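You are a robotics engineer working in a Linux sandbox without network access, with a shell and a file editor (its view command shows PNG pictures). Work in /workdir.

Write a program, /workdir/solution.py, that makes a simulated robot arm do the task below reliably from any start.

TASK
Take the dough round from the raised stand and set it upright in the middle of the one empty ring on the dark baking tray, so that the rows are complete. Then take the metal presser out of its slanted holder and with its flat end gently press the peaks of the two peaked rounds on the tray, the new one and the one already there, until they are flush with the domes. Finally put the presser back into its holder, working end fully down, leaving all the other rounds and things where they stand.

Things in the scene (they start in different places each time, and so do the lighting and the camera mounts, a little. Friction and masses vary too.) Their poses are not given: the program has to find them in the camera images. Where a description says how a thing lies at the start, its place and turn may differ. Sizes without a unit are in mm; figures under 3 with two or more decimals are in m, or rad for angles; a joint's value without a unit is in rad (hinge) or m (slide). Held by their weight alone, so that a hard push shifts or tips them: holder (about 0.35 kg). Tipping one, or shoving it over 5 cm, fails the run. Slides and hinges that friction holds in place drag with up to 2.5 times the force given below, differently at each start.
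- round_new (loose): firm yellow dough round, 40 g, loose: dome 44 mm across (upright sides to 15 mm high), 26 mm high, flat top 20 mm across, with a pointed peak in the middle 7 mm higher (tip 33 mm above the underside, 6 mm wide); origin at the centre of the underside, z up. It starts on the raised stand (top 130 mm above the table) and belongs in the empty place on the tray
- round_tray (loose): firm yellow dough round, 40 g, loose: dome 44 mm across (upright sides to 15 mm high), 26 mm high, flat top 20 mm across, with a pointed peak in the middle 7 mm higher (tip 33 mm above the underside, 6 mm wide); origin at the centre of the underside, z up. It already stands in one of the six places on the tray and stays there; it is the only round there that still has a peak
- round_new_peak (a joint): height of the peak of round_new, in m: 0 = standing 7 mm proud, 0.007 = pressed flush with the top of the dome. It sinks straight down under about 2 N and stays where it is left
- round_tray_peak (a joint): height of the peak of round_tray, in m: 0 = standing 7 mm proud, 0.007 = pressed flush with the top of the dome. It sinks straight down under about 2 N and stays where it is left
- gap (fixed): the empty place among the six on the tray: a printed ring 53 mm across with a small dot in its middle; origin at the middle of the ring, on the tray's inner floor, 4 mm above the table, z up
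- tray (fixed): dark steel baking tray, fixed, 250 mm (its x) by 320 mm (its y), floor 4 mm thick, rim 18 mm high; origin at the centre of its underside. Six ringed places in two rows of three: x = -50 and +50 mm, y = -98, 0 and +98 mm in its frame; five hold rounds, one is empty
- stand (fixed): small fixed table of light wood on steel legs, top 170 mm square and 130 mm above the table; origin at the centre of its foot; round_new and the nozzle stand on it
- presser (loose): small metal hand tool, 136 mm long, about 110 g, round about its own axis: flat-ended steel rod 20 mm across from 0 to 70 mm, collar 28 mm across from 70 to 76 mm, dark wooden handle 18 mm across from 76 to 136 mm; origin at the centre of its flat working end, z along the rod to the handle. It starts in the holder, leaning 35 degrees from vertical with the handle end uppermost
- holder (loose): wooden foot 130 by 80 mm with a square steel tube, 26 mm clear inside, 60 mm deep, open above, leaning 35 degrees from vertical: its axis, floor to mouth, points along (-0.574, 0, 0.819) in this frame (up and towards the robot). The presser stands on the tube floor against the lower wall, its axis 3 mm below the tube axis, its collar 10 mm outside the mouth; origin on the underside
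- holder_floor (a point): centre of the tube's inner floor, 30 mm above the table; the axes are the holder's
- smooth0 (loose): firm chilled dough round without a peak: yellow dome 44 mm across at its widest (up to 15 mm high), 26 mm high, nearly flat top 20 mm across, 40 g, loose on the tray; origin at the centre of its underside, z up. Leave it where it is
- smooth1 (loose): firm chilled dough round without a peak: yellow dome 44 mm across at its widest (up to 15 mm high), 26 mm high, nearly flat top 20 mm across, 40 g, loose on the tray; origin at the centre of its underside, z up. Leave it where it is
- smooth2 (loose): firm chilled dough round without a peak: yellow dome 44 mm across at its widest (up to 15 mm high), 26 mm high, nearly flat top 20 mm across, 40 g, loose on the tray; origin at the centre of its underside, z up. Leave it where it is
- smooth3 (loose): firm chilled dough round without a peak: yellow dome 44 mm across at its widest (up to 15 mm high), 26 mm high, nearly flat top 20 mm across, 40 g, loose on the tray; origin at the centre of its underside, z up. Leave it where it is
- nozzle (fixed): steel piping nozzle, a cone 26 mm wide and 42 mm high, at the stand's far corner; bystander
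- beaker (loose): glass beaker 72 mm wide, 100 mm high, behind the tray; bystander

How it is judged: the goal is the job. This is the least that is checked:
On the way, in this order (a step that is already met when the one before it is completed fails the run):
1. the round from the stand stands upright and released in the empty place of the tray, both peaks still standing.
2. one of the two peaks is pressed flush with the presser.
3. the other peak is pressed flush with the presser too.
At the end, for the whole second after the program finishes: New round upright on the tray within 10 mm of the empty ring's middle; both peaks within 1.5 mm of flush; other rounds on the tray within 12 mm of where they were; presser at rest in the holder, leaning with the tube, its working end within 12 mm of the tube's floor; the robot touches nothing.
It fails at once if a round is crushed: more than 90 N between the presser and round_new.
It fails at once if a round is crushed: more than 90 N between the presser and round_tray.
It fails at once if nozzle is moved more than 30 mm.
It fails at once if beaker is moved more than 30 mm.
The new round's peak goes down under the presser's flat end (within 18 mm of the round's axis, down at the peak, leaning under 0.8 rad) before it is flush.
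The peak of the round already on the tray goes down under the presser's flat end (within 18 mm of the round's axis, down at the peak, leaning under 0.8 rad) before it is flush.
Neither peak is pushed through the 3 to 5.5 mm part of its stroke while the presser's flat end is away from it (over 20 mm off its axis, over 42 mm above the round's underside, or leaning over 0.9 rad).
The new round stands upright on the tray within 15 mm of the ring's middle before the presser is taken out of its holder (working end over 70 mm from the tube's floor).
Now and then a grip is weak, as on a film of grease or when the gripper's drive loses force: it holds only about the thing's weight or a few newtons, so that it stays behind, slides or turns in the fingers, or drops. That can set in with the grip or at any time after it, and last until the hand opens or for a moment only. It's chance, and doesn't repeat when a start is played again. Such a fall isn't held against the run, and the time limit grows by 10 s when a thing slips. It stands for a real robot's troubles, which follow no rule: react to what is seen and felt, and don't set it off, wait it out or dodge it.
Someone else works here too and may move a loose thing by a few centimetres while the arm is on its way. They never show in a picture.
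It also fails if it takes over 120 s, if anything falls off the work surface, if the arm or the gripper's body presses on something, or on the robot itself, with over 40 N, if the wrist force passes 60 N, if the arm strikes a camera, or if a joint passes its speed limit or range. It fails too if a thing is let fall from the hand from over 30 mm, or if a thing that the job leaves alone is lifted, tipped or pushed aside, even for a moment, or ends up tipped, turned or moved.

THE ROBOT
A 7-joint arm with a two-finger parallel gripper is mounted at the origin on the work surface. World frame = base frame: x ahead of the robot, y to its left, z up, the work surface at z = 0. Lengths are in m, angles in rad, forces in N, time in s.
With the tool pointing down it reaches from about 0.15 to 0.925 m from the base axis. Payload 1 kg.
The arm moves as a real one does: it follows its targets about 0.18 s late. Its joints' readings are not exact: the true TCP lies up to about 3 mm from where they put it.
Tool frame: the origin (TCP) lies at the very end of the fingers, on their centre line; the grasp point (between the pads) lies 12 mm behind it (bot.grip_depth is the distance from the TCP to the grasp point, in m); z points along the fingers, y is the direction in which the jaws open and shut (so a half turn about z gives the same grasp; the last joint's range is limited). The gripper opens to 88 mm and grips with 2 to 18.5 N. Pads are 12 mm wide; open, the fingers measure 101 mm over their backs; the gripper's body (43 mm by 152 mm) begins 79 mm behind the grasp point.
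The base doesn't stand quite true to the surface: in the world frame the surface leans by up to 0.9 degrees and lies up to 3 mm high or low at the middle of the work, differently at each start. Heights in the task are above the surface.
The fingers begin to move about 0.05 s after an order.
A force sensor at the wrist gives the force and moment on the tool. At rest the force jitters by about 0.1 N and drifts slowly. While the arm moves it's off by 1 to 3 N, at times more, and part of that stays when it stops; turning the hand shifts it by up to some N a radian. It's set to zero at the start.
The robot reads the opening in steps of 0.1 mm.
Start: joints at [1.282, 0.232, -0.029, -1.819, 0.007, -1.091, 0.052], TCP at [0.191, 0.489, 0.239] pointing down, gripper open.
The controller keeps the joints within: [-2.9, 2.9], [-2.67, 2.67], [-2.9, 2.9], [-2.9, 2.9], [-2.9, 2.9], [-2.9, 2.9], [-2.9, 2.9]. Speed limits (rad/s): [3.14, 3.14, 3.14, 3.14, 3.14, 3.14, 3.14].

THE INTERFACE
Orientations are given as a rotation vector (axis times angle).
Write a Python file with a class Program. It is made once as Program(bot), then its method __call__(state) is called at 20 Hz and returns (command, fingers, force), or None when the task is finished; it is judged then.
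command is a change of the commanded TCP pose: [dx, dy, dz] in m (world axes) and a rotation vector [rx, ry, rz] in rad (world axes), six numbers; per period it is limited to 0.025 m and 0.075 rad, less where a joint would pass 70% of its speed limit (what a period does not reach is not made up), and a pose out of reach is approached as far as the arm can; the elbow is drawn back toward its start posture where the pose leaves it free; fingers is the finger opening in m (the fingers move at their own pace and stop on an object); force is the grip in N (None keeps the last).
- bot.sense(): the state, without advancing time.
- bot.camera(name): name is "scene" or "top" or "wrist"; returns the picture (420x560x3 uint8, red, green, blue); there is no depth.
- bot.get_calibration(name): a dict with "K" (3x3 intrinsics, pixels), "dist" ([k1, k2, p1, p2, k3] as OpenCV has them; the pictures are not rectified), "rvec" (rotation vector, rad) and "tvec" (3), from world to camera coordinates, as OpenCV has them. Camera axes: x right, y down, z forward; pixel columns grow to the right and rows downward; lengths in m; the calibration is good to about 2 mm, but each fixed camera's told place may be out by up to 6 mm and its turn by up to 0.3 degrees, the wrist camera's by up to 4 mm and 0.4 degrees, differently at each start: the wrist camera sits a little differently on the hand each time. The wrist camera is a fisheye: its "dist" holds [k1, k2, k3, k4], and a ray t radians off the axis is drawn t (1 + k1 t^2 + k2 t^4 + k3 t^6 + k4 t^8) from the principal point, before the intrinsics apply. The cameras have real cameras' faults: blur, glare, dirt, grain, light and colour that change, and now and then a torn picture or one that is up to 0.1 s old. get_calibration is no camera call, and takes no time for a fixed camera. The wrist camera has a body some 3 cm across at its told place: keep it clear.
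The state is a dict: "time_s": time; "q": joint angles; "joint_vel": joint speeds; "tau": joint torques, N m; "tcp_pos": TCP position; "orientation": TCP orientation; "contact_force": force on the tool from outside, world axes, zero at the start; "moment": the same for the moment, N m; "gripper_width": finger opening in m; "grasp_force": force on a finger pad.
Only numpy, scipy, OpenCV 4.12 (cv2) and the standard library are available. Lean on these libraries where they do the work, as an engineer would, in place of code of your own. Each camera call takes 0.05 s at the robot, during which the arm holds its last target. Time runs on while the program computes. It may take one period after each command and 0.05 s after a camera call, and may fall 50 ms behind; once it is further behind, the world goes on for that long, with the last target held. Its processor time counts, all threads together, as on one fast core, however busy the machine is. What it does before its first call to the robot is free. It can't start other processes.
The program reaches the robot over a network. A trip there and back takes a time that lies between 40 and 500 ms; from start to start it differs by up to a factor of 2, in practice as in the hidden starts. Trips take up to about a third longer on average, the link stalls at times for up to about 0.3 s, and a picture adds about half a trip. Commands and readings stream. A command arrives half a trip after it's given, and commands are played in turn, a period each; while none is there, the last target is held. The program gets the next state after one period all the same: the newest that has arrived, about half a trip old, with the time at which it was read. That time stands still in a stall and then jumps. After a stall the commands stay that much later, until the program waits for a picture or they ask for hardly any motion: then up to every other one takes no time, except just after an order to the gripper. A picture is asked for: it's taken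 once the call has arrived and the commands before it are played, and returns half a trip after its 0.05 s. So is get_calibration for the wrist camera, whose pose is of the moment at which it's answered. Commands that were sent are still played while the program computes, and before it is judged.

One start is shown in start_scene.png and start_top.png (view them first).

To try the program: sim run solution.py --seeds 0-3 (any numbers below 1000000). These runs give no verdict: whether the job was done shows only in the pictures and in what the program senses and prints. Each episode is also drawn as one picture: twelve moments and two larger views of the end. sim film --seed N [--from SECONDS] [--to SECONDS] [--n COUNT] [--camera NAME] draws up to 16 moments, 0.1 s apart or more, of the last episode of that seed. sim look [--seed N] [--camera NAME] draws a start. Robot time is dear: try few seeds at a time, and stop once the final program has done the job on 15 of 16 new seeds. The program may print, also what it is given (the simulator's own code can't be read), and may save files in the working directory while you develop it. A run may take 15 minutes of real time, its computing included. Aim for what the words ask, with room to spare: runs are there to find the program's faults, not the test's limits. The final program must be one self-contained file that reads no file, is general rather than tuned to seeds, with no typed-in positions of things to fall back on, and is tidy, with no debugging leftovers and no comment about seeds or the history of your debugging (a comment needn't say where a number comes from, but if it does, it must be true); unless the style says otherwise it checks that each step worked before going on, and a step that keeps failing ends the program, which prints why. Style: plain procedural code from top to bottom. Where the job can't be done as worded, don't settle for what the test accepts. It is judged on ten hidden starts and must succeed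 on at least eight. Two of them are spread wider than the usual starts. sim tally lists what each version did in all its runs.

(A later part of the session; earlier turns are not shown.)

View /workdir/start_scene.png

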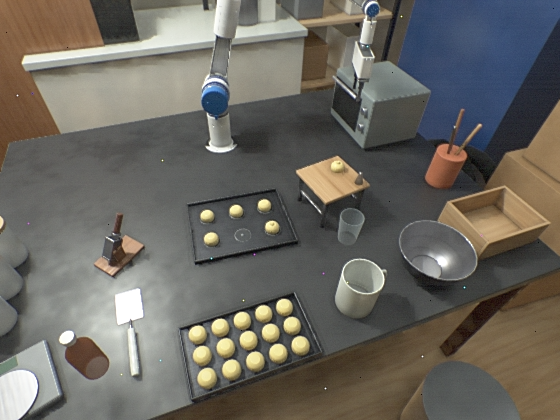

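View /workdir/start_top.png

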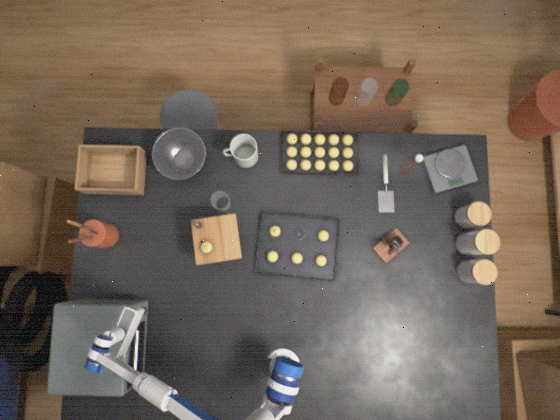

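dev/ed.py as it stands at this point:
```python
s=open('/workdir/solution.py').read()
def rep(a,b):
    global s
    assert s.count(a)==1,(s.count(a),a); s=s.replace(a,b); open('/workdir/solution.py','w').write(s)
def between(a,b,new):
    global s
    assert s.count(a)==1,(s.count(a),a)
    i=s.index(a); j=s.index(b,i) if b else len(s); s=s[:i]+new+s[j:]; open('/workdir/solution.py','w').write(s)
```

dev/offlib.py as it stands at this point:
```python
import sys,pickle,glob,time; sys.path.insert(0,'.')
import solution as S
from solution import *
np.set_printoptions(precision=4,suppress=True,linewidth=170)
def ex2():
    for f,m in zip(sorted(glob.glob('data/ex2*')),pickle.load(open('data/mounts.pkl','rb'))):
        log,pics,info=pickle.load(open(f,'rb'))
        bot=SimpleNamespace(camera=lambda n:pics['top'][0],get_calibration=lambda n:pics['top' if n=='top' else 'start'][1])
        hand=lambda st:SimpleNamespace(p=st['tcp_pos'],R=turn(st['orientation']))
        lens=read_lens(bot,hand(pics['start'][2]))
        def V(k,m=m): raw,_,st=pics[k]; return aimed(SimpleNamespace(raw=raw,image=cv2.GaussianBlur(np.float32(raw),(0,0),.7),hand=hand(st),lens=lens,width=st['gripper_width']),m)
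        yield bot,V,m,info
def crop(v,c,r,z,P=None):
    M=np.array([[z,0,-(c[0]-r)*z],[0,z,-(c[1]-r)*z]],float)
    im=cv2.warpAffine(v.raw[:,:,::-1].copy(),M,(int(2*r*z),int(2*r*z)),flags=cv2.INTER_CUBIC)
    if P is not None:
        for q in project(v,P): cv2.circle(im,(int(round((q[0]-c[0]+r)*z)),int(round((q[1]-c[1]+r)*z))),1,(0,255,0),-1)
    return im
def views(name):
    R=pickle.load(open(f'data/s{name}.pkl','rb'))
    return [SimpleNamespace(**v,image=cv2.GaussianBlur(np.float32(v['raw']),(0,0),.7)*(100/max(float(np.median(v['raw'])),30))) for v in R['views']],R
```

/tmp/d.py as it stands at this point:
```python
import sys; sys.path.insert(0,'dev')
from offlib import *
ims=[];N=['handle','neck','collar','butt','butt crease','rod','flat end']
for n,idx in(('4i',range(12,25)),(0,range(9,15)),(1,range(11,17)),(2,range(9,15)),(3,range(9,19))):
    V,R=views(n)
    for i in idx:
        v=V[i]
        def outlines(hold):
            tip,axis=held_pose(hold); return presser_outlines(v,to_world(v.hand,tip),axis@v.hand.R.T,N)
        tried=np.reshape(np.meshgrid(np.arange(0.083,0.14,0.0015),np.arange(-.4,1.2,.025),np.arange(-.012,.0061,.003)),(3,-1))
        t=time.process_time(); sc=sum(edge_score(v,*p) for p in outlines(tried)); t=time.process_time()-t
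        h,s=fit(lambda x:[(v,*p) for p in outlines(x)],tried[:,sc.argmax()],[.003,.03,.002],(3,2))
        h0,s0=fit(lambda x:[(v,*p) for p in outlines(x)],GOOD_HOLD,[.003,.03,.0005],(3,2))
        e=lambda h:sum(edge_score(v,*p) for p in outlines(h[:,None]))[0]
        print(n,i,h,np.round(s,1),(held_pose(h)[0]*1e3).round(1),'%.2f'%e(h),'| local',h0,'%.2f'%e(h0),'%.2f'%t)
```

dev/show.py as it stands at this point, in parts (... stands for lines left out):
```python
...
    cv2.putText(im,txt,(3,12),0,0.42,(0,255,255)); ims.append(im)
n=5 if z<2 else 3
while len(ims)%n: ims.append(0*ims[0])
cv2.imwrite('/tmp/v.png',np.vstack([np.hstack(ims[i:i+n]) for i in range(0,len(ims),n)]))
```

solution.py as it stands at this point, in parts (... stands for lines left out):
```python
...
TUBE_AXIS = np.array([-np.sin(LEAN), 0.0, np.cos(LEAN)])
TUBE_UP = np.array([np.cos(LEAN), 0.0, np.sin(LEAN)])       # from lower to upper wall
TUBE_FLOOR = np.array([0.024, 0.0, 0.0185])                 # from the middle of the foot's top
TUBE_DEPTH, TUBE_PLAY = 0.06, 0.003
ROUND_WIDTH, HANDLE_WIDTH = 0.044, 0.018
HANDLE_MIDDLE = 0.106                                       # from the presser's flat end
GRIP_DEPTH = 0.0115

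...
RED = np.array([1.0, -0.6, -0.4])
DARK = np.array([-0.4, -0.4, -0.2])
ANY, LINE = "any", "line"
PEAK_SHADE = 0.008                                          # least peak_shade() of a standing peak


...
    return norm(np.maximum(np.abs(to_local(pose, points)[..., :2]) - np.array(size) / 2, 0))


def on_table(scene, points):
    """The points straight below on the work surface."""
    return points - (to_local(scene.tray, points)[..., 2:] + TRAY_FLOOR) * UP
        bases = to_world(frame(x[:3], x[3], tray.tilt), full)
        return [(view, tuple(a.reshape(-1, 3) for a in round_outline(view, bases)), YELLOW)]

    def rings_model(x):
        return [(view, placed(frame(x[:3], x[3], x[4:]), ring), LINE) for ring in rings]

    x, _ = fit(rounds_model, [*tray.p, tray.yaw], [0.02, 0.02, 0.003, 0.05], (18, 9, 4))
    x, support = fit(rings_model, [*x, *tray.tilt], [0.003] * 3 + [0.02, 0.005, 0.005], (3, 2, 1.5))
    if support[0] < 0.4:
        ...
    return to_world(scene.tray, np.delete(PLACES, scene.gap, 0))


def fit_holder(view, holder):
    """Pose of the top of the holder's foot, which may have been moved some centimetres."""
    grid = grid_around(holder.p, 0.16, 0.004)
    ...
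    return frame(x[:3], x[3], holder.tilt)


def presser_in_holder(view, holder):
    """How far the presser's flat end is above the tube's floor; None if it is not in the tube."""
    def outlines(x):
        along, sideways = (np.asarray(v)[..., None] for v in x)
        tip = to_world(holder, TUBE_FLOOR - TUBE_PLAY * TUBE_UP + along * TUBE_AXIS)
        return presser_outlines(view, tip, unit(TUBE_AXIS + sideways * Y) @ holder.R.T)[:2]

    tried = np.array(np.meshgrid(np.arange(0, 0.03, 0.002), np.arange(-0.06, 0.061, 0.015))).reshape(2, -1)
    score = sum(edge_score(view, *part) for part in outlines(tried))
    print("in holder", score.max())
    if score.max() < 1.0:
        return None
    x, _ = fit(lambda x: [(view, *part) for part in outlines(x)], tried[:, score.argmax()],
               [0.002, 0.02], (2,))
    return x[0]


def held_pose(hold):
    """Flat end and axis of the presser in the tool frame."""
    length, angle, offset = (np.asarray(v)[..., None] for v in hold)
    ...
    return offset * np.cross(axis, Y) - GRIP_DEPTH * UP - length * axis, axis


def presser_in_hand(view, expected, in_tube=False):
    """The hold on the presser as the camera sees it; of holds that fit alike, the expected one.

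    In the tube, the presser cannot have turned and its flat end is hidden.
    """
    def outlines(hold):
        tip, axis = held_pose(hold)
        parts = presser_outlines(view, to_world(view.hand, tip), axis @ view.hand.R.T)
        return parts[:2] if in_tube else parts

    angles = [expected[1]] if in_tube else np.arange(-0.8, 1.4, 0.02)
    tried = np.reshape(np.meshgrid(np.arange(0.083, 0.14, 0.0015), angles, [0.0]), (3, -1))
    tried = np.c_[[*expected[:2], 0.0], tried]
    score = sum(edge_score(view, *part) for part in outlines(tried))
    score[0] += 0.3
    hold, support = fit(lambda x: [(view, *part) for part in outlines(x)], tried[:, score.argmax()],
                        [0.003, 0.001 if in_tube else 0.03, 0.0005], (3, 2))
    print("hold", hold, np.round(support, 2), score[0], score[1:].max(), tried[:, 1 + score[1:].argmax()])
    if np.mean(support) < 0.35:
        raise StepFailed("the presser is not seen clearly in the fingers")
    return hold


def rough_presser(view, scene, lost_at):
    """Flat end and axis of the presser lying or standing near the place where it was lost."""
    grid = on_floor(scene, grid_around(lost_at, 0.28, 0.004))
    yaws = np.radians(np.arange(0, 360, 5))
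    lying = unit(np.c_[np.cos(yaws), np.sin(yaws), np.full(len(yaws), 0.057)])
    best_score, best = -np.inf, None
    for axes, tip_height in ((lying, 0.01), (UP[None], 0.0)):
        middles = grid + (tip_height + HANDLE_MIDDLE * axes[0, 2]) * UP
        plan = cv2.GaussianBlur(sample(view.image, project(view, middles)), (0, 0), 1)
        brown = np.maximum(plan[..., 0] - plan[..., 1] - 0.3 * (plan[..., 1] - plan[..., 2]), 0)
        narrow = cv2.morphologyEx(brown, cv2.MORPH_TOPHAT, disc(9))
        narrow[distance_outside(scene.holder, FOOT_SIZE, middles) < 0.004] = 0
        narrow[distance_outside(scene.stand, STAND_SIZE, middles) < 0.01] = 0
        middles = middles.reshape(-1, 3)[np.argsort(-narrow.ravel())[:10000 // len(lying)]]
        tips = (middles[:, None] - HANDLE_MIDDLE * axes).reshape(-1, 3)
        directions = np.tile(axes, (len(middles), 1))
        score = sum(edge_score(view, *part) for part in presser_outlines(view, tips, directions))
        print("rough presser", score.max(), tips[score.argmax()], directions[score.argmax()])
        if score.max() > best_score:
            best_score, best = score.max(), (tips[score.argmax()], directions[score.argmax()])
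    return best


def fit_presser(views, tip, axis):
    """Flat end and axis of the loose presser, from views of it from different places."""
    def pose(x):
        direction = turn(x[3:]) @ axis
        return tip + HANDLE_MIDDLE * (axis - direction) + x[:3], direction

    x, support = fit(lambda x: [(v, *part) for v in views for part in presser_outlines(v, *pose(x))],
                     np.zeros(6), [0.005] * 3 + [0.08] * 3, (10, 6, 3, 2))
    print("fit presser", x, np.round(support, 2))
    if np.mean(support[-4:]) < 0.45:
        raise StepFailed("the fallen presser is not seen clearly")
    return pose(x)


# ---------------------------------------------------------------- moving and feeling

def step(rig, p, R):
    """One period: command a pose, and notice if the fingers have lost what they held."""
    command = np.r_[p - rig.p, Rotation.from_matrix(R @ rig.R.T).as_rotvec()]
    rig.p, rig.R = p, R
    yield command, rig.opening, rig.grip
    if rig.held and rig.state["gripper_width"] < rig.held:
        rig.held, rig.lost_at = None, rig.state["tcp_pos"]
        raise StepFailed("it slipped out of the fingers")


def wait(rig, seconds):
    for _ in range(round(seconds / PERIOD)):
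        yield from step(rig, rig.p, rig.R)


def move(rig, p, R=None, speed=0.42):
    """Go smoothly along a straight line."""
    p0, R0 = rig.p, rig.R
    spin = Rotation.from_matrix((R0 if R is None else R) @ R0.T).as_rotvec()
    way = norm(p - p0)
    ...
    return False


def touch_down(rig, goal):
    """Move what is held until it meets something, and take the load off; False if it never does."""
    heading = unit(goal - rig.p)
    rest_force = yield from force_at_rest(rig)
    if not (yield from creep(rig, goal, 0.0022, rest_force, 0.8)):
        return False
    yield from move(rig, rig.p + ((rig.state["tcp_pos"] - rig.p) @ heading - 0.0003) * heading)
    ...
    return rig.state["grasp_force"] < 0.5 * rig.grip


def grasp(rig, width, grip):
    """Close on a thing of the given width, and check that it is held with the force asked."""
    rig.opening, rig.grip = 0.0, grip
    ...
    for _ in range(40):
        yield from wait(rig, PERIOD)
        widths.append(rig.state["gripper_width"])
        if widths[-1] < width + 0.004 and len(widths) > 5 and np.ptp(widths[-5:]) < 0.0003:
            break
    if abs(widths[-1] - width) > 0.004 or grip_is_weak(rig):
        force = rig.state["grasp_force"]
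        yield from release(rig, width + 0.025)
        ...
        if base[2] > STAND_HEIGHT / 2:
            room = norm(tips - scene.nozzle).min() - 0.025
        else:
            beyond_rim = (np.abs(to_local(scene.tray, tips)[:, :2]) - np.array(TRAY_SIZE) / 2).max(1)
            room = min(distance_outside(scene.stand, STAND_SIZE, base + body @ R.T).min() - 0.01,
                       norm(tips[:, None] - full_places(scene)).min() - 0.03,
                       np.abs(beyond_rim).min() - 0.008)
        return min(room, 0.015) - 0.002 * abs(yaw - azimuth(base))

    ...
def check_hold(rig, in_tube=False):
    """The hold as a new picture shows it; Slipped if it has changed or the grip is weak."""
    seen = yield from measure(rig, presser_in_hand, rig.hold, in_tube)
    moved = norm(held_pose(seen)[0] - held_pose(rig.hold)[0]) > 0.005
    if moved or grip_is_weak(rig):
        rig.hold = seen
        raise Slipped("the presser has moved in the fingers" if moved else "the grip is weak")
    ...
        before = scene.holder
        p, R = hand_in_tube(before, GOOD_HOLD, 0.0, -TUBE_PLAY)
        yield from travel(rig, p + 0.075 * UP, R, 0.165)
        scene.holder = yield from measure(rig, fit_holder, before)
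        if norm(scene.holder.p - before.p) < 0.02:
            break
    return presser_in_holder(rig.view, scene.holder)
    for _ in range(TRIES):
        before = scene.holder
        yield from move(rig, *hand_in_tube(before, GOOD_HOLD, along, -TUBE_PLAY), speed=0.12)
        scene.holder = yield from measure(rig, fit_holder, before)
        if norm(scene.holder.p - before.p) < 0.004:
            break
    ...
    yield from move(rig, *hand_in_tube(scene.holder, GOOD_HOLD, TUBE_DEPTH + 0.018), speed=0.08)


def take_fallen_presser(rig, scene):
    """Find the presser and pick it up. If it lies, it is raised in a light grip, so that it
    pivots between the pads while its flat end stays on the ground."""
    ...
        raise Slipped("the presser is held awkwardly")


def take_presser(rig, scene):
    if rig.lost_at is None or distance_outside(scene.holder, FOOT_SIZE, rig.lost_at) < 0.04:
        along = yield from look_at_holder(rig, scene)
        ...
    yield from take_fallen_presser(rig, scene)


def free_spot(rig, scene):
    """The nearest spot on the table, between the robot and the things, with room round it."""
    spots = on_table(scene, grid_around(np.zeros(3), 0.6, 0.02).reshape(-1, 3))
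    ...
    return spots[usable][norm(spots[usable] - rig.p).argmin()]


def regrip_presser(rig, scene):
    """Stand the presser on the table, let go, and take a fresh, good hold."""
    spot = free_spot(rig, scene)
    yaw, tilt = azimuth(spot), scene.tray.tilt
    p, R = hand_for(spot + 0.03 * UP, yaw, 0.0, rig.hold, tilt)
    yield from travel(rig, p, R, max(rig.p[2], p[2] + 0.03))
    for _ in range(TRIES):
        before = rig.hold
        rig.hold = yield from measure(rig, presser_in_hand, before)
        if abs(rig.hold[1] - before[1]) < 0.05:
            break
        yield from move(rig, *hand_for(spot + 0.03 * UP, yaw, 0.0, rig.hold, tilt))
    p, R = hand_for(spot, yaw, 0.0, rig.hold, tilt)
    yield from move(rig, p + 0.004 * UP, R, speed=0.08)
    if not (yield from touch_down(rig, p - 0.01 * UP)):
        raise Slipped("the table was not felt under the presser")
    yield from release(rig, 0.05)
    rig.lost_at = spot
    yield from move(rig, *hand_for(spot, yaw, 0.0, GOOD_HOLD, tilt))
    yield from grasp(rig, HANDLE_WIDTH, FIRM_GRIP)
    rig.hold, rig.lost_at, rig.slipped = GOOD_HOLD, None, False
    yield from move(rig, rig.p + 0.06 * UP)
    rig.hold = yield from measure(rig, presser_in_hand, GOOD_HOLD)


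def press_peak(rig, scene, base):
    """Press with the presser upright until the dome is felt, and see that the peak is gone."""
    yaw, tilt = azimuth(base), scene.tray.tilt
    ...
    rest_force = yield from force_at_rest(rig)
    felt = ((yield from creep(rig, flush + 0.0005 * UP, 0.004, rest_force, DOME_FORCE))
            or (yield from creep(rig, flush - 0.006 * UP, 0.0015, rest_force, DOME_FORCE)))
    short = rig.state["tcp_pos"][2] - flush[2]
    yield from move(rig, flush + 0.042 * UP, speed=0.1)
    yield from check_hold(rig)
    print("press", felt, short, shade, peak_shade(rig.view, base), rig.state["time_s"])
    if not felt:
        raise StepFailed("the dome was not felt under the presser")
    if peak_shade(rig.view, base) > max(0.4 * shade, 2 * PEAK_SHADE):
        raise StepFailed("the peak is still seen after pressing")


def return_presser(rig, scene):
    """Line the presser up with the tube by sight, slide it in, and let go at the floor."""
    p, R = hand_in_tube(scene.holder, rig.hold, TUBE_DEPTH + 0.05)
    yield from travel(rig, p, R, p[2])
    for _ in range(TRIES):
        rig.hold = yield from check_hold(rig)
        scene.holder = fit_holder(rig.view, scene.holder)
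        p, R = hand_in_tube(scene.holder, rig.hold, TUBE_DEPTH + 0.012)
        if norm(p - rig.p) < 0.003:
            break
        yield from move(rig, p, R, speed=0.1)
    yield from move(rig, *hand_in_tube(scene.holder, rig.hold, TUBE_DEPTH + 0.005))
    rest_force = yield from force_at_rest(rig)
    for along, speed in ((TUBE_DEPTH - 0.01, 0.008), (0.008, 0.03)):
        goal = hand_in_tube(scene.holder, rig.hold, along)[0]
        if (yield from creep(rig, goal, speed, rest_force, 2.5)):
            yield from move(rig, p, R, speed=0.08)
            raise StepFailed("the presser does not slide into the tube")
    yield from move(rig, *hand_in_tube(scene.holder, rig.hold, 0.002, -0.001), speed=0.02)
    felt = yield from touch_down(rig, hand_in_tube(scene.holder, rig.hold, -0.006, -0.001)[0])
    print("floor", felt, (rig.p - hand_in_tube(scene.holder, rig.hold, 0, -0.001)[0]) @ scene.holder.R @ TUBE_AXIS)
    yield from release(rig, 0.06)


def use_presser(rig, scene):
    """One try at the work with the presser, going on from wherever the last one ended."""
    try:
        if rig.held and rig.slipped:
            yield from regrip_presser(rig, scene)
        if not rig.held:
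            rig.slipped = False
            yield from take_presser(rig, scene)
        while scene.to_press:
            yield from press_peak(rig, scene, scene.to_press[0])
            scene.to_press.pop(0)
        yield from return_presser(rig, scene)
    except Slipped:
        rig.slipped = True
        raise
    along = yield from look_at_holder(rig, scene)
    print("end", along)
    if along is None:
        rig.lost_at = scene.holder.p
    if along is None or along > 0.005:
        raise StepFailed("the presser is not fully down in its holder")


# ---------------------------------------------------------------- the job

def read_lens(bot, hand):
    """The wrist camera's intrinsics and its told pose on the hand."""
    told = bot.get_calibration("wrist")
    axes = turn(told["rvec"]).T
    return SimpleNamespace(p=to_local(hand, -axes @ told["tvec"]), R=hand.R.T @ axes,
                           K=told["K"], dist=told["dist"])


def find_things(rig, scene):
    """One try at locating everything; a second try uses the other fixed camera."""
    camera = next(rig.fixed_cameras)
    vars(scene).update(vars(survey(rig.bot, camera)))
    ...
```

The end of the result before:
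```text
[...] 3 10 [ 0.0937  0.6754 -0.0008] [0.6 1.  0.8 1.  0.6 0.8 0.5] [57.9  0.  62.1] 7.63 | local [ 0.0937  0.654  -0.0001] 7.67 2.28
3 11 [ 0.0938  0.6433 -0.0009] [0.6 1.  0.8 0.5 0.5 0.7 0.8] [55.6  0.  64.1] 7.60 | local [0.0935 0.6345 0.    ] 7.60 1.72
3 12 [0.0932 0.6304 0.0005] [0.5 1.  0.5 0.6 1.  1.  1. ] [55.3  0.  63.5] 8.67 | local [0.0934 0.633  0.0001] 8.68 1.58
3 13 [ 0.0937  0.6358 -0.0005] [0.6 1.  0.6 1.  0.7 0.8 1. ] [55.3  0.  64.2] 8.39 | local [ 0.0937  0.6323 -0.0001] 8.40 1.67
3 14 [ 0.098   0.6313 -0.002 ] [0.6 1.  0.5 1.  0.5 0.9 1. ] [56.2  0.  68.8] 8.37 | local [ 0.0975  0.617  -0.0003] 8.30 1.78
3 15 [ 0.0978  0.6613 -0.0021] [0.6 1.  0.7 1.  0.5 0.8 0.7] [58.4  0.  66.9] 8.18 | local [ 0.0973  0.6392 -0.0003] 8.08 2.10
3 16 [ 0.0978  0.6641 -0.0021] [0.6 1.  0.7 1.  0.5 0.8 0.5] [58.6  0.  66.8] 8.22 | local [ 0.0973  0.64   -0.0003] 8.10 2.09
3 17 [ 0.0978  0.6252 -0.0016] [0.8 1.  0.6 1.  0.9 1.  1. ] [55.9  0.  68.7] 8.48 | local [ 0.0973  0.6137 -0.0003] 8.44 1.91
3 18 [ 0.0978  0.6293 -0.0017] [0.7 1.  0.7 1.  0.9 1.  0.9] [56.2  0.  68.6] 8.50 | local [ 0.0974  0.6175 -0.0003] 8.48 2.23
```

```bash
cd /workdir; python3 - <<'E'
import sys; sys.path.insert(0,'dev')
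from ed import *
rep('''    edges = {
        "handle"''','''    edges = {
        "handle"''')
rep('''PEAK_SHADE = 0.008 ''','''HANDLE_EDGES = ("handle", "neck", "butt")                   # of the presser: clear from any side
ALL_EDGES = HANDLE_EDGES + ("butt crease", "flat end", "collar", "rod")
PEAK_SHADE = 0.008 ''')
between("def fit_holder","def presser_in_holder",'''def fit_holder(view, holder, height_known=False):
    """Pose of the top of the holder's foot, which may have been moved some centimetres."""
    grid = grid_around(holder.p, 0.16, 0.004)
    rough = rough_rectangle(np.float32(sample(view.image, project(view, grid)) @ RED),
                            grid, FOOT_SIZE)

    def model(x):
        return [(view, placed(frame(x[:3], x[3], holder.tilt), rectangle_outline(FOOT_SIZE)), RED)]

    x, (support,) = fit(model, [*rough.p, holder.yaw + wrap(rough.yaw - holder.yaw, np.pi)],
                        [0.01, 0.01, 0.0002 if height_known else 0.002, 0.1], (8, 4, 2))
    if support < 0.5:
        raise StepFailed("the holder's foot is not clear")
    return frame(x[:3], x[3], holder.tilt)


def combinations(*ranges):
    return np.reshape(np.meshgrid(*ranges), (len(ranges), -1))


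def total_score(view, outlines):
    return sum(edge_score(view, *part) for part in outlines)


''')
between("def presser_in_holder","def held_pose",'''def presser_in_holder(view, holder):
    """How far the presser's flat end is above the tube's floor; None if it is not in the tube."""
    def outlines(x):
        along, sideways = (np.asarray(v)[..., None] for v in x)
        tip = to_world(holder, TUBE_FLOOR - TUBE_PLAY * TUBE_UP + along * TUBE_AXIS)
        return presser_outlines(view, tip, unit(TUBE_AXIS + sideways * Y) @ holder.R.T, HANDLE_EDGES)

    tried = combinations(np.arange(-0.002, 0.03, 0.002), np.arange(-0.06, 0.061, 0.015))
    score = total_score(view, outlines(tried))
    print("in holder", score.max())
    if score.max() < 1.5:
        return None
    x, _ = fit(lambda x: [(view, *part) for part in outlines(x)], tried[:, score.argmax()],
               [0.002, 0.02], (2,))
    return x[0]


''')
between("def presser_in_hand","# ---------------------------------------------------------------- moving",'''def presser_in_hand(view, expected, in_tube=False):
    """The hold on the presser as the camera sees it; of holds that fit alike, the expected one.

    In the tube, the presser cannot have turned and its flat end is hidden.
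    """
    def outlines(hold, names=HANDLE_EDGES if in_tube else ALL_EDGES):
        tip, axis = held_pose(hold)
        return presser_outlines(view, to_world(view.hand, tip), axis @ view.hand.R.T, names)

    def refine(guess, offset_spread):
        hold, support = fit(lambda x: [(view, *part) for part in outlines(x)], guess,
                            [0.003, 0.001 if in_tube else 0.03, offset_spread], (3, 2))
        return hold, support, total_score(view, outlines(hold[:, None]))[0]

    hold, support, score = refine(expected, 0.0005)
    print("hold", hold, np.round(support, 1), round(score, 2))
    if min(support[1:5]) < 0.5:
        lengths = np.arange(0.082, 0.14, 0.002)
        if in_tube:
            tried = combinations(lengths, [expected[1]], [0.0])
            best = total_score(view, outlines(tried)).argmax()
        else:
            tried = combinations(lengths, np.arange(-0.3, 1.3, 0.04), [-0.008, -0.004, 0, 0.004])
            best = total_score(view, outlines(tried, ALL_EDGES[1:5] + ("rod",))).argmax()
        other = refine(tried[:, best], 0.0005 if in_tube else 0.002)
        print("   or", other[0], np.round(other[1], 1), round(other[2], 2))
        if other[2] > score + 0.4:
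            hold, support, score = other
    if np.mean(support) < 0.45:
        raise StepFailed("the presser is not seen clearly in the fingers")
    return hold


def rough_presser(view, scene, lost_at):
    """Flat end and axis of the presser lying or standing near the place where it was lost."""
    grid = on_floor(scene, grid_around(lost_at, 0.28, 0.004))
    yaws = np.radians(np.arange(0, 360, 6))
    lying = unit(np.c_[np.cos(yaws), np.sin(yaws), np.full(len(yaws), 0.057)])
    best_score, best = -np.inf, None
    for axes, tip_height in ((lying, 0.01), (UP[None], 0.0)):
        middles = grid + (tip_height + HANDLE_MIDDLE * axes[0, 2]) * UP
        plan = cv2.GaussianBlur(sample(view.image, project(view, middles)), (0, 0), 1)
        brown = np.maximum(plan[..., 0] - plan[..., 1] - 0.3 * (plan[..., 1] - plan[..., 2]), 0)
        narrow = cv2.morphologyEx(brown, cv2.MORPH_TOPHAT, disc(9))
        narrow[distance_outside(scene.holder, FOOT_SIZE, middles) < 0.004] = 0
        narrow[distance_outside(scene.stand, STAND_SIZE, middles) < 0.01] = 0
        middles = middles.reshape(-1, 3)[np.argsort(-narrow.ravel())[:max(120, 1500 // len(axes))]]
        tips = (middles[:, None] - HANDLE_MIDDLE * axes).reshape(-1, 3)
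        directions = np.tile(axes, (len(middles), 1))
        score = total_score(view, presser_outlines(view, tips, directions,
                                                   HANDLE_EDGES + ("rod", "flat end")))
        print("rough presser", score.max(), tips[score.argmax()], directions[score.argmax()])
        if score.max() > best_score:
            best_score, best = score.max(), (tips[score.argmax()], directions[score.argmax()])
    return best


def fit_presser(views, tip, axis):
    """Flat end and axis of the loose presser; one that stands is known to be upright."""
    standing = axis[2] > 0.9

    def pose(x):
        direction = turn(x[3:]) @ axis
        return tip + HANDLE_MIDDLE * (axis - direction) + x[:3], direction

    def model(x):
        names = ALL_EDGES if standing else HANDLE_EDGES
        return [(view, *part) for view in views for part in presser_outlines(view, *pose(x), names)]

    tried = grid_around(np.zeros(3), 0.014, 0.002).reshape(-1, 3)
    score = total_score(views[-1], presser_outlines(views[-1], tip + tried, axis, HANDLE_EDGES))
    spread = [0.004, 0.004, 0.002] + ([0.001] * 3 if standing else [0.03, 0.03, 0.08])
    x, support = fit(model, np.r_[tried[score.argmax()], 0, 0, 0], spread, (5, 3, 2))
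    print("fit presser", x, np.round(support, 2))
    if np.mean(support) < 0.45:
        raise StepFailed("the loose presser is not seen clearly")
    return pose(x)


''')
rep('''    moved = norm(held_pose(seen)[0] - held_pose(rig.hold)[0]) > 0.005
''','''    moved = norm(held_pose(seen)[0] - held_pose(rig.hold)[0]) > 0.005 or abs(seen[2]) > 0.004
''')
rep('''        scene.holder = yield from measure(rig, fit_holder, before)
        if norm(scene.holder.p - before.p) < 0.02:''','''        scene.holder = yield from measure(rig, fit_holder, before, True)
        if norm(scene.holder.p - before.p) < 0.02:''')
rep("before, True)","before)")
between("def take_fallen_presser","def take_presser",'''def take_standing_presser(rig, scene, tip, yaw):
    """With the open hand near the upright presser: measure it, take a good hold, lift it."""
    tip, _ = yield from measure(rig, lambda view: fit_presser([view], tip, scene.tray.R[:, 2]))
    yield from move(rig, *hand_for(tip, yaw, 0.0, GOOD_HOLD, scene.tray.tilt), speed=0.1)
    yield from grasp(rig, HANDLE_WIDTH, FIRM_GRIP)
    rig.hold, rig.lost_at, rig.slipped = GOOD_HOLD, None, False
    yield from move(rig, rig.p + 0.06 * UP)
    rig.hold = yield from check_hold(rig)


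def free_part_of_handle(view, scene, tip, axis):
    """Where along the lying presser the fingers have most room, beside rounds, rim and holder."""
    grid = on_table(scene, grid_around(tip + HANDLE_MIDDLE * axis, 0.12, 0.004)) + 0.016 * UP
    rounds = np.r_[yellow_spots(sample(view.image, project(view, grid)), grid), [UP]]
    side = unit(np.cross(axis, UP))

    def merit(length):
        tips = tip + length * axis + np.array([[0.02], [-0.02]]) * side
        room = min(norm(tips[:, None] - rounds).min() - 0.028, distance_from_rim(scene, tips).min() - 0.008,
                   distance_outside(scene.holder, FOOT_SIZE, tips).min() - 0.008)
        return min(room, 0.005) - 0.02 * abs(length - HANDLE_MIDDLE)

    return max(np.arange(0.092, 0.125, 0.004), key=merit)


def take_lying_presser(rig, scene, far, tip, axis):
    """Raise the handle in a light grip: the presser pivots between the pads while its flat
    end stays on the ground. The hold that this gives is only good for standing it up."""
    handle = tip + HANDLE_MIDDLE * axis
    out = azimuth(handle)
    swing = np.clip(wrap(azimuth(-axis) - out), -2.7, 2.7)         # the last joint's range
    yield from move(rig, np.r_[handle[:2], 0.2], hand_down(out + swing / 2))
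    R = hand_down(out + swing)
    yield from move(rig, handle + 0.09 * UP - 0.03 * R[:, 0], R)
    tip, axis = yield from measure(rig, lambda near: fit_presser([far, near], tip, axis))
    length = free_part_of_handle(rig.view, scene, tip, axis)
    swing = np.clip(swing + wrap(azimuth(-axis) - out - swing), -2.7, 2.7)
    handle = tip + length * axis
    lowest = np.r_[handle[:2], max(handle[2] - 0.014, on_floor(scene, handle)[2] + 0.003)]
    rig.opening = 0.032
    yield from move(rig, lowest + 0.06 * UP, hand_down(out + swing))
    yield from move(rig, lowest + 0.026 * UP)
    rest_force = yield from force_at_rest(rig)
    blocked = yield from creep(rig, lowest, 0.008, rest_force, 3.0)
    if blocked or norm((yield from force_at_rest(rig)) - rest_force) > 3.0:
        raise StepFailed("the fingers meet something beside the fallen presser")
    yield from grasp(rig, HANDLE_WIDTH, LIGHT_GRIP, 0.007)
    back, start, lean = -rig.R[:, 0], rig.p, np.arccos(axis[2])
    for share in (1 - np.cos(np.linspace(0, np.pi, 40))) / 2:
        now = lean + share * (LEAN - lean)
        arc = (np.sin(now) - np.sin(lean)) * back + (np.cos(now) - np.cos(lean)) * UP
        yield from step(rig, start + length * arc, rig.R)
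    rig.grip = FIRM_GRIP
    yield from wait(rig, 0.3)
    rig.hold, rig.lost_at, rig.slipped = np.array([length, LEAN, 0.0]), None, True
    yield from move(rig, np.r_[rig.p[:2], 0.18])
    yield from move(rig, rig.p, hand_down(out))


def take_fallen_presser(rig, scene):
    rig.opening = 0.06
    R = hand_down(azimuth(rig.lost_at))
    yield from travel(rig, np.r_[rig.lost_at[:2], 0.22] - 0.06 * R[:, 0], R, 0.22)
    tip, axis = yield from measure(
        rig, lambda view: fit_presser([view], *rough_presser(view, scene, rig.lost_at)))
    rig.lost_at = tip + HANDLE_MIDDLE * axis
    if axis[2] > 0.9:
        p, R = hand_for(tip, azimuth(tip), 0.0, GOOD_HOLD, scene.tray.tilt)
        yield from travel(rig, p - 0.06 * R[:, 2], R, 0.2)
        yield from take_standing_presser(rig, scene, tip, azimuth(tip))
    else:
        yield from take_lying_presser(rig, scene, rig.view, tip, axis)


''')
between("def take_presser","def free_spot","")
between("def regrip_presser","def press_peak",'''def regrip_presser(rig, scene):
    """Stand the presser on the table, let go, and take a fresh, good hold."""
    spot = free_spot(rig, scene)
    yaw, tilt = azimuth(spot), scene.tray.tilt
    p, R = hand_for(spot + 0.04 * UP, yaw, 0.0, rig.hold, tilt)
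    yield from travel(rig, p, R, max(rig.p[2] + 0.02, p[2] + 0.03))
    for _ in range(TRIES):
        before = rig.hold
        rig.hold = yield from measure(rig, presser_in_hand, before)
        if abs(rig.hold[1] - before[1]) < 0.06:
            break
        yield from move(rig, *hand_for(spot + 0.04 * UP, yaw, 0.0, rig.hold, tilt))
    p, R = hand_for(spot, yaw, 0.0, rig.hold, tilt)
    yield from move(rig, p + 0.004 * UP, R, speed=0.08)
    if not (yield from touch_down(rig, p - 0.015 * UP, 0.004)):
        raise Slipped("the table was not felt under the presser")
    tip = rig.lost_at = to_world(rig, held_pose(rig.hold)[0])
    print("stood", tip - spot)
    yield from release(rig, 0.05)
    yield from take_standing_presser(rig, scene, tip, yaw)


''')
rep("def touch_down(rig, goal):","def touch_down(rig, goal, speed=0.0022):")
rep("creep(rig, goal, 0.0022, rest_force, 0.8)","creep(rig, goal, speed, rest_force, 0.8)")
rep("def grasp(rig, width, grip):","def grasp(rig, width, grip, tolerance=0.004):")
rep("widths[-1] < width + 0.004 and","widths[-1] < width + tolerance and")
rep("abs(widths[-1] - width) > 0.004 or","abs(widths[-1] - width) > tolerance or")
between('''    short = rig.state''',"def return_presser",'''    short = rig.state["tcp_pos"][2] - flush[2]
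    yield from move(rig, flush + 0.042 * UP, speed=0.1)
    if not felt:
        raise Slipped("the dome was not felt under the presser")
    left = yield from measure(rig, lambda view: peak_shade(view, fit_round(view, grid_around(base, 0.009, 0.003), YELLOW)))
    print("press", felt, short, shade, left, rig.state["time_s"])
    if left > max(0.4 * shade, 2 * PEAK_SHADE):
        raise StepFailed("the peak is still seen after pressing")


''')
between("def return_presser","# ---------------------------------------------------------------- the job",'''def return_presser(rig, scene):
    """Line the presser up with the tube by sight, slide it in, and let go when the floor is felt."""
    p, R = hand_in_tube(scene.holder, rig.hold, TUBE_DEPTH + 0.05)
    yield from travel(rig, p, R, p[2])
    for _ in range(TRIES):
        rig.hold = yield from check_hold(rig)
        scene.holder = fit_holder(rig.view, scene.holder, height_known=True)
        p, R = hand_in_tube(scene.holder, rig.hold, TUBE_DEPTH + 0.012)
        if norm(p - rig.p) < 0.003:
            break
        yield from move(rig, p, R, speed=0.1)

    def at(along, across=0.0):
        return hand_in_tube(scene.holder, rig.hold, along, across)[0]

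    yield from move(rig, at(TUBE_DEPTH + 0.005), R)
    rest_force = yield from force_at_rest(rig)
    blocked = ((yield from creep(rig, at(TUBE_DEPTH - 0.01), 0.008, rest_force, 2.0))
               or (yield from creep(rig, at(0.008), 0.03, rest_force, 2.5)))
    if not blocked:
        yield from move(rig, at(0.002, -0.001), speed=0.02)
    if blocked or not (yield from touch_down(rig, at(-0.008, -0.001))):
        yield from move(rig, p, speed=0.08)
        raise Slipped("the presser does not slide down to the tube's floor")
    print("floor", (rig.p - at(0, -0.001)) @ scene.holder.R @ TUBE_AXIS)
    yield from release(rig, 0.06)


def use_presser(rig, scene):
    """One try at the work with the presser, going on from wherever the last one ended."""
    try:
        if not rig.held:
            rig.slipped, along = False, None
            if rig.lost_at is None or distance_outside(scene.holder, FOOT_SIZE, rig.lost_at) < 0.04:
                along = yield from look_at_holder(rig, scene)
            if along is None:
                rig.lost_at = scene.holder.p if rig.lost_at is None else rig.lost_at
                yield from take_fallen_presser(rig, scene)
            elif along < SEATED and not scene.to_press:
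                return
            else:
                rig.lost_at = None
                yield from take_from_holder(rig, scene, along)
        if rig.slipped:
            yield from regrip_presser(rig, scene)
        while scene.to_press:
            yield from press_peak(rig, scene, scene.to_press[0])
            scene.to_press.pop(0)
        yield from return_presser(rig, scene)
    except Slipped:
        rig.slipped = True
        raise
    along = yield from look_at_holder(rig, scene)
    print("end", along)
    if along is None or along > SEATED:
        raise StepFailed("the presser is not fully down in its holder")


''')
rep("TUBE_DEPTH, TUBE_PLAY = 0.06, 0.003\n","TUBE_DEPTH, TUBE_PLAY = 0.06, 0.003\nSEATED = 0.005                                              # from the floor, as well as can be seen\n")
rep('''            beyond_rim = (np.abs(to_local(scene.tray, tips)[:, :2]) - np.array(TRAY_SIZE) / 2).max(1)
''','')
rep("np.abs(beyond_rim).min() - 0.008)","distance_from_rim(scene, tips).min() - 0.008)")
rep("def on_table(",'''def distance_from_rim(scene, points):
    return np.abs((np.abs(to_local(scene.tray, points)[..., :2]) - np.array(TRAY_SIZE) / 2).max(-1))


def on_table(''')
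E
cat >> dev/offlib.py <<'E'
def scene_of(R):
    F=R['fits']; xt=[f[4] for f in F if 'rings_model' in f[1]][-1]; st=[f[4] for f in F if 'fit_mount.<locals>.model' in f[1]][0]; h=[f[4] for f in F if 'fit_holder' in f[1]][-1]
    return SimpleNamespace(tray=frame(xt[:3],xt[3],xt[4:]),stand=frame(st[6:9],st[9],st[10:12]),holder=frame(h[:3],h[3],xt[4:]))
E
cat > /tmp/d.py <<'E'
import sys; sys.path.insert(0,'dev')
from offlib import *
ims=[]
for n,pairs in(('4i',[(28,29),(32,33)]),('5i',[(10,11),(12,13),(14,15)])):
    V,R=views(n); sc=scene_of(R)
    for a,b in pairs:
        t=time.process_time(); tip,ax=fit_presser([V[a]],*rough_presser(V[a],sc,V[a].hand.p+.06*V[a].hand.R[:,0])); t=time.process_time()-t
        tip,ax=fit_presser([V[a],V[b]],tip,ax); print(tip,ax,t,free_part_of_handle(V[b],sc,tip,ax))
        ims.append(np.vstack([crop(v,project(v,tip+.07*ax),r,180/r,join([o for o,_ in presser_outlines(v,tip,ax,HANDLE_EDGES+('rod','flat end'))])[0]) for v,r in((V[a],60),(V[b],90))]))
cv2.imwrite('/tmp/v.png',np.hstack(ims))
for n in(0,1,2,3,'4i','5i'):
    V,R=views(n); H=[f for f in R['fits'] if 'fit_holder' in f[1]]; sc=scene_of(R)
    for f in(H[0],H[-1]): print(n,presser_in_holder(V[f[0]],frame(f[4][:3],f[4][3],sc.tray.tilt)))
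V,R=views('4i')
for i in(12,13,15,16,20,23): t=time.process_time(); print(i,presser_in_hand(V[i],GOOD_HOLD),time.process_time()-t)
E
python3 /tmp/d.py
```

View /tmp/v.png

```text
rough presser 5.569729223485264 [ 0.5511 -0.3527  0.0181] [-0.9929  0.1044  0.0569]
rough presser 4.085824584788535 [ 0.4858 -0.3457  0.0077] [0. 0. 1.]
fit presser [-0.0024  0.0005 -0.0004 -0.0025 -0.0205 -0.0226] [0.9 1.  0. ]
fit presser [ 0.0018 -0.0001 -0.0031 -0.0123 -0.0936 -0.0079] [0.95 1.   0.92 0.55 1.   0.54]
[ 0.5501 -0.3555  0.0267] [-0.9892  0.1346 -0.0582] 0.941636366 0.10400000000000001
rough presser 5.968366559927349 [ 0.544  -0.363   0.0181] [-0.9766  0.2076  0.0569]
rough presser 4.55032930152797 [ 0.5045 -0.369   0.0076] [0. 0. 1.]
fit presser [ 0.0017 -0.0019 -0.0017 -0.0007 -0.0035  0.0054] [1.   0.92 0.92]
fit presser [-0.0002  0.0003 -0.003  -0.0054 -0.0269  0.0083] [1.  1.  1.  0.6 1.  0. ]
[ 0.5459 -0.3633  0.0167] [-0.9806  0.1944  0.0259] 0.9347437420000002 0.10400000000000001
rough presser 6.148425062300366 [0.5202 0.0001 0.0133] [0.9929 0.1044 0.0569]
rough presser 5.929821013791482 [ 0.5135 -0.0008  0.0036] [0. 0. 1.]
fit presser [ 0.0003  0.0023  0.0005  0.0018 -0.0173  0.0228] [0.85 0.62 1.  ]
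fit presser [-0.0016 -0.0013  0.0009  0.0017 -0.0139  0.0254] [0.95 0.77 0.69 0.95 0.85 1.  ]
[ 0.5199 -0.0039  0.0114] [0.9845 0.1518 0.0882] 0.8843775550000004 0.12400000000000003
rough presser 6.694810095355082 [ 0.5215 -0.0069  0.0132] [0.9929 0.1044 0.0569]
rough presser 5.848302173907697 [0.6188 0.0442 0.0037] [0. 0. 1.]
fit presser [ 0.0004 -0.0016  0.0006  0.0009 -0.0085 -0.0102] [1.   0.77 1.  ]
fit presser [-0.0005 -0.001  -0.0021  0.0039 -0.0416 -0.008 ] [0.95 0.77 1.   1.   0.77 1.  ]
[ 0.5217 -0.0075  0.0064] [0.9905 0.0859 0.107 ] 0.8649514950000006 0.10400000000000001
rough presser 6.343729446850662 [ 0.5315 -0.0501  0.0132] [0.8646 0.4992 0.0569]
rough presser 5.407291220905282 [0.6152 0.0388 0.0036] [0. 0. 1.]
fit presser [-0.0022  0.0002 -0.0001  0.0013 -0.0015 -0.0498] [1. 1. 1.]
fit presser [-0.0001 -0.001  -0.0016  0.0209 -0.0412 -0.0157] [0.8  1.   1.   1.   0.62 1.  ]
[ 0.5263 -0.0446  0.0064] [0.8919 0.4398 0.1049] 0.8829019789999997 0.10400000000000001
in holder 2.7957577575354855
0 -0.0011440387315414264
in holder 2.8448463354827913
0 0.00017909828460084665
in holder 2.725533230661891
1 0.00020900502269215055
in holder 2.954685098903279
1 0.0017001494505765357
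in holder 2.8326957518481466
2 0.0008774094013386474
in holder 2.8040003330684966
2 0.0009168656863382859
in holder 3.502387154566012
3 0.001680133475092379
in holder 3.4766284882190424
3 0.002385685655493881
in holder 2.9458665360255143
4i -0.00033998855139481246
in holder 0.8336988777026466
4i None
in holder 3.01766551917671
5i 0.0006513417691685205
in holder 3.503155343146078
5i 0.0016334604441073475
hold [0.0932 0.5943 0.    ] [0.5 0.9 0.4 0.4 0.1 0.4 0.4] 3.99
   or [0.0929 0.2974 0.0022] [0.6 0.8 0.  0.7 0.6 0.4 1. ] 7.0
12 [0.0929 0.2974 0.0022] 0.19748723300000037
hold [ 0.094   0.5857 -0.0001] [0.5 0.8 0.  0.2 0.  0.4 0.4] 3.98
   or [ 0.0992  0.3179 -0.0035] [0.8 0.9 1.  0.5 1.  0.7 1. ] 8.56
13 [ 0.0992  0.3179 -0.0035] 0.19712948199999936
hold [ 0.0969  0.6038 -0.0002] [0.6 0.7 0.  0.9 1.  0.9 1. ] 7.17
   or [ 0.0993  0.6453 -0.0057] [0.6 0.7 0.4 0.5 1.  0.5 1. ] 7.92
15 [ 0.0993  0.6453 -0.0057] 0.19759902899999915
hold [0.0951 0.6557 0.0002] [0.4 0.  0.  0.7 1.  0.1 1. ] 5.1
   or [ 0.1042  0.6356 -0.0051] [0.6 1.  0.4 0.2 1.  0.5 1. ] 7.78
16 [ 0.1042  0.6356 -0.0051] 0.19599520300000073
hold [ 0.0943  0.5901 -0.0004] [0.2 0.5 0.  0.  1.  0.6 0.8] 5.28
   or [ 0.0982  0.6521 -0.0093] [0.5 1.  0.1 1.  1.  0.8 1. ] 7.87
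20 [ 0.0982  0.6521 -0.0093] 0.1984807980000003
hold [ 0.0958  0.5689 -0.0004] [0.2 0.  0.1 0.8 1.  0.3 0.8] 8.13
   or [ 0.0981  0.6285 -0.008 ] [0.6 1.  1.  1.  1.  0.3 1. ] 8.67
23 [ 0.0981  0.6285 -0.008 ] 0.19447724500000163
```

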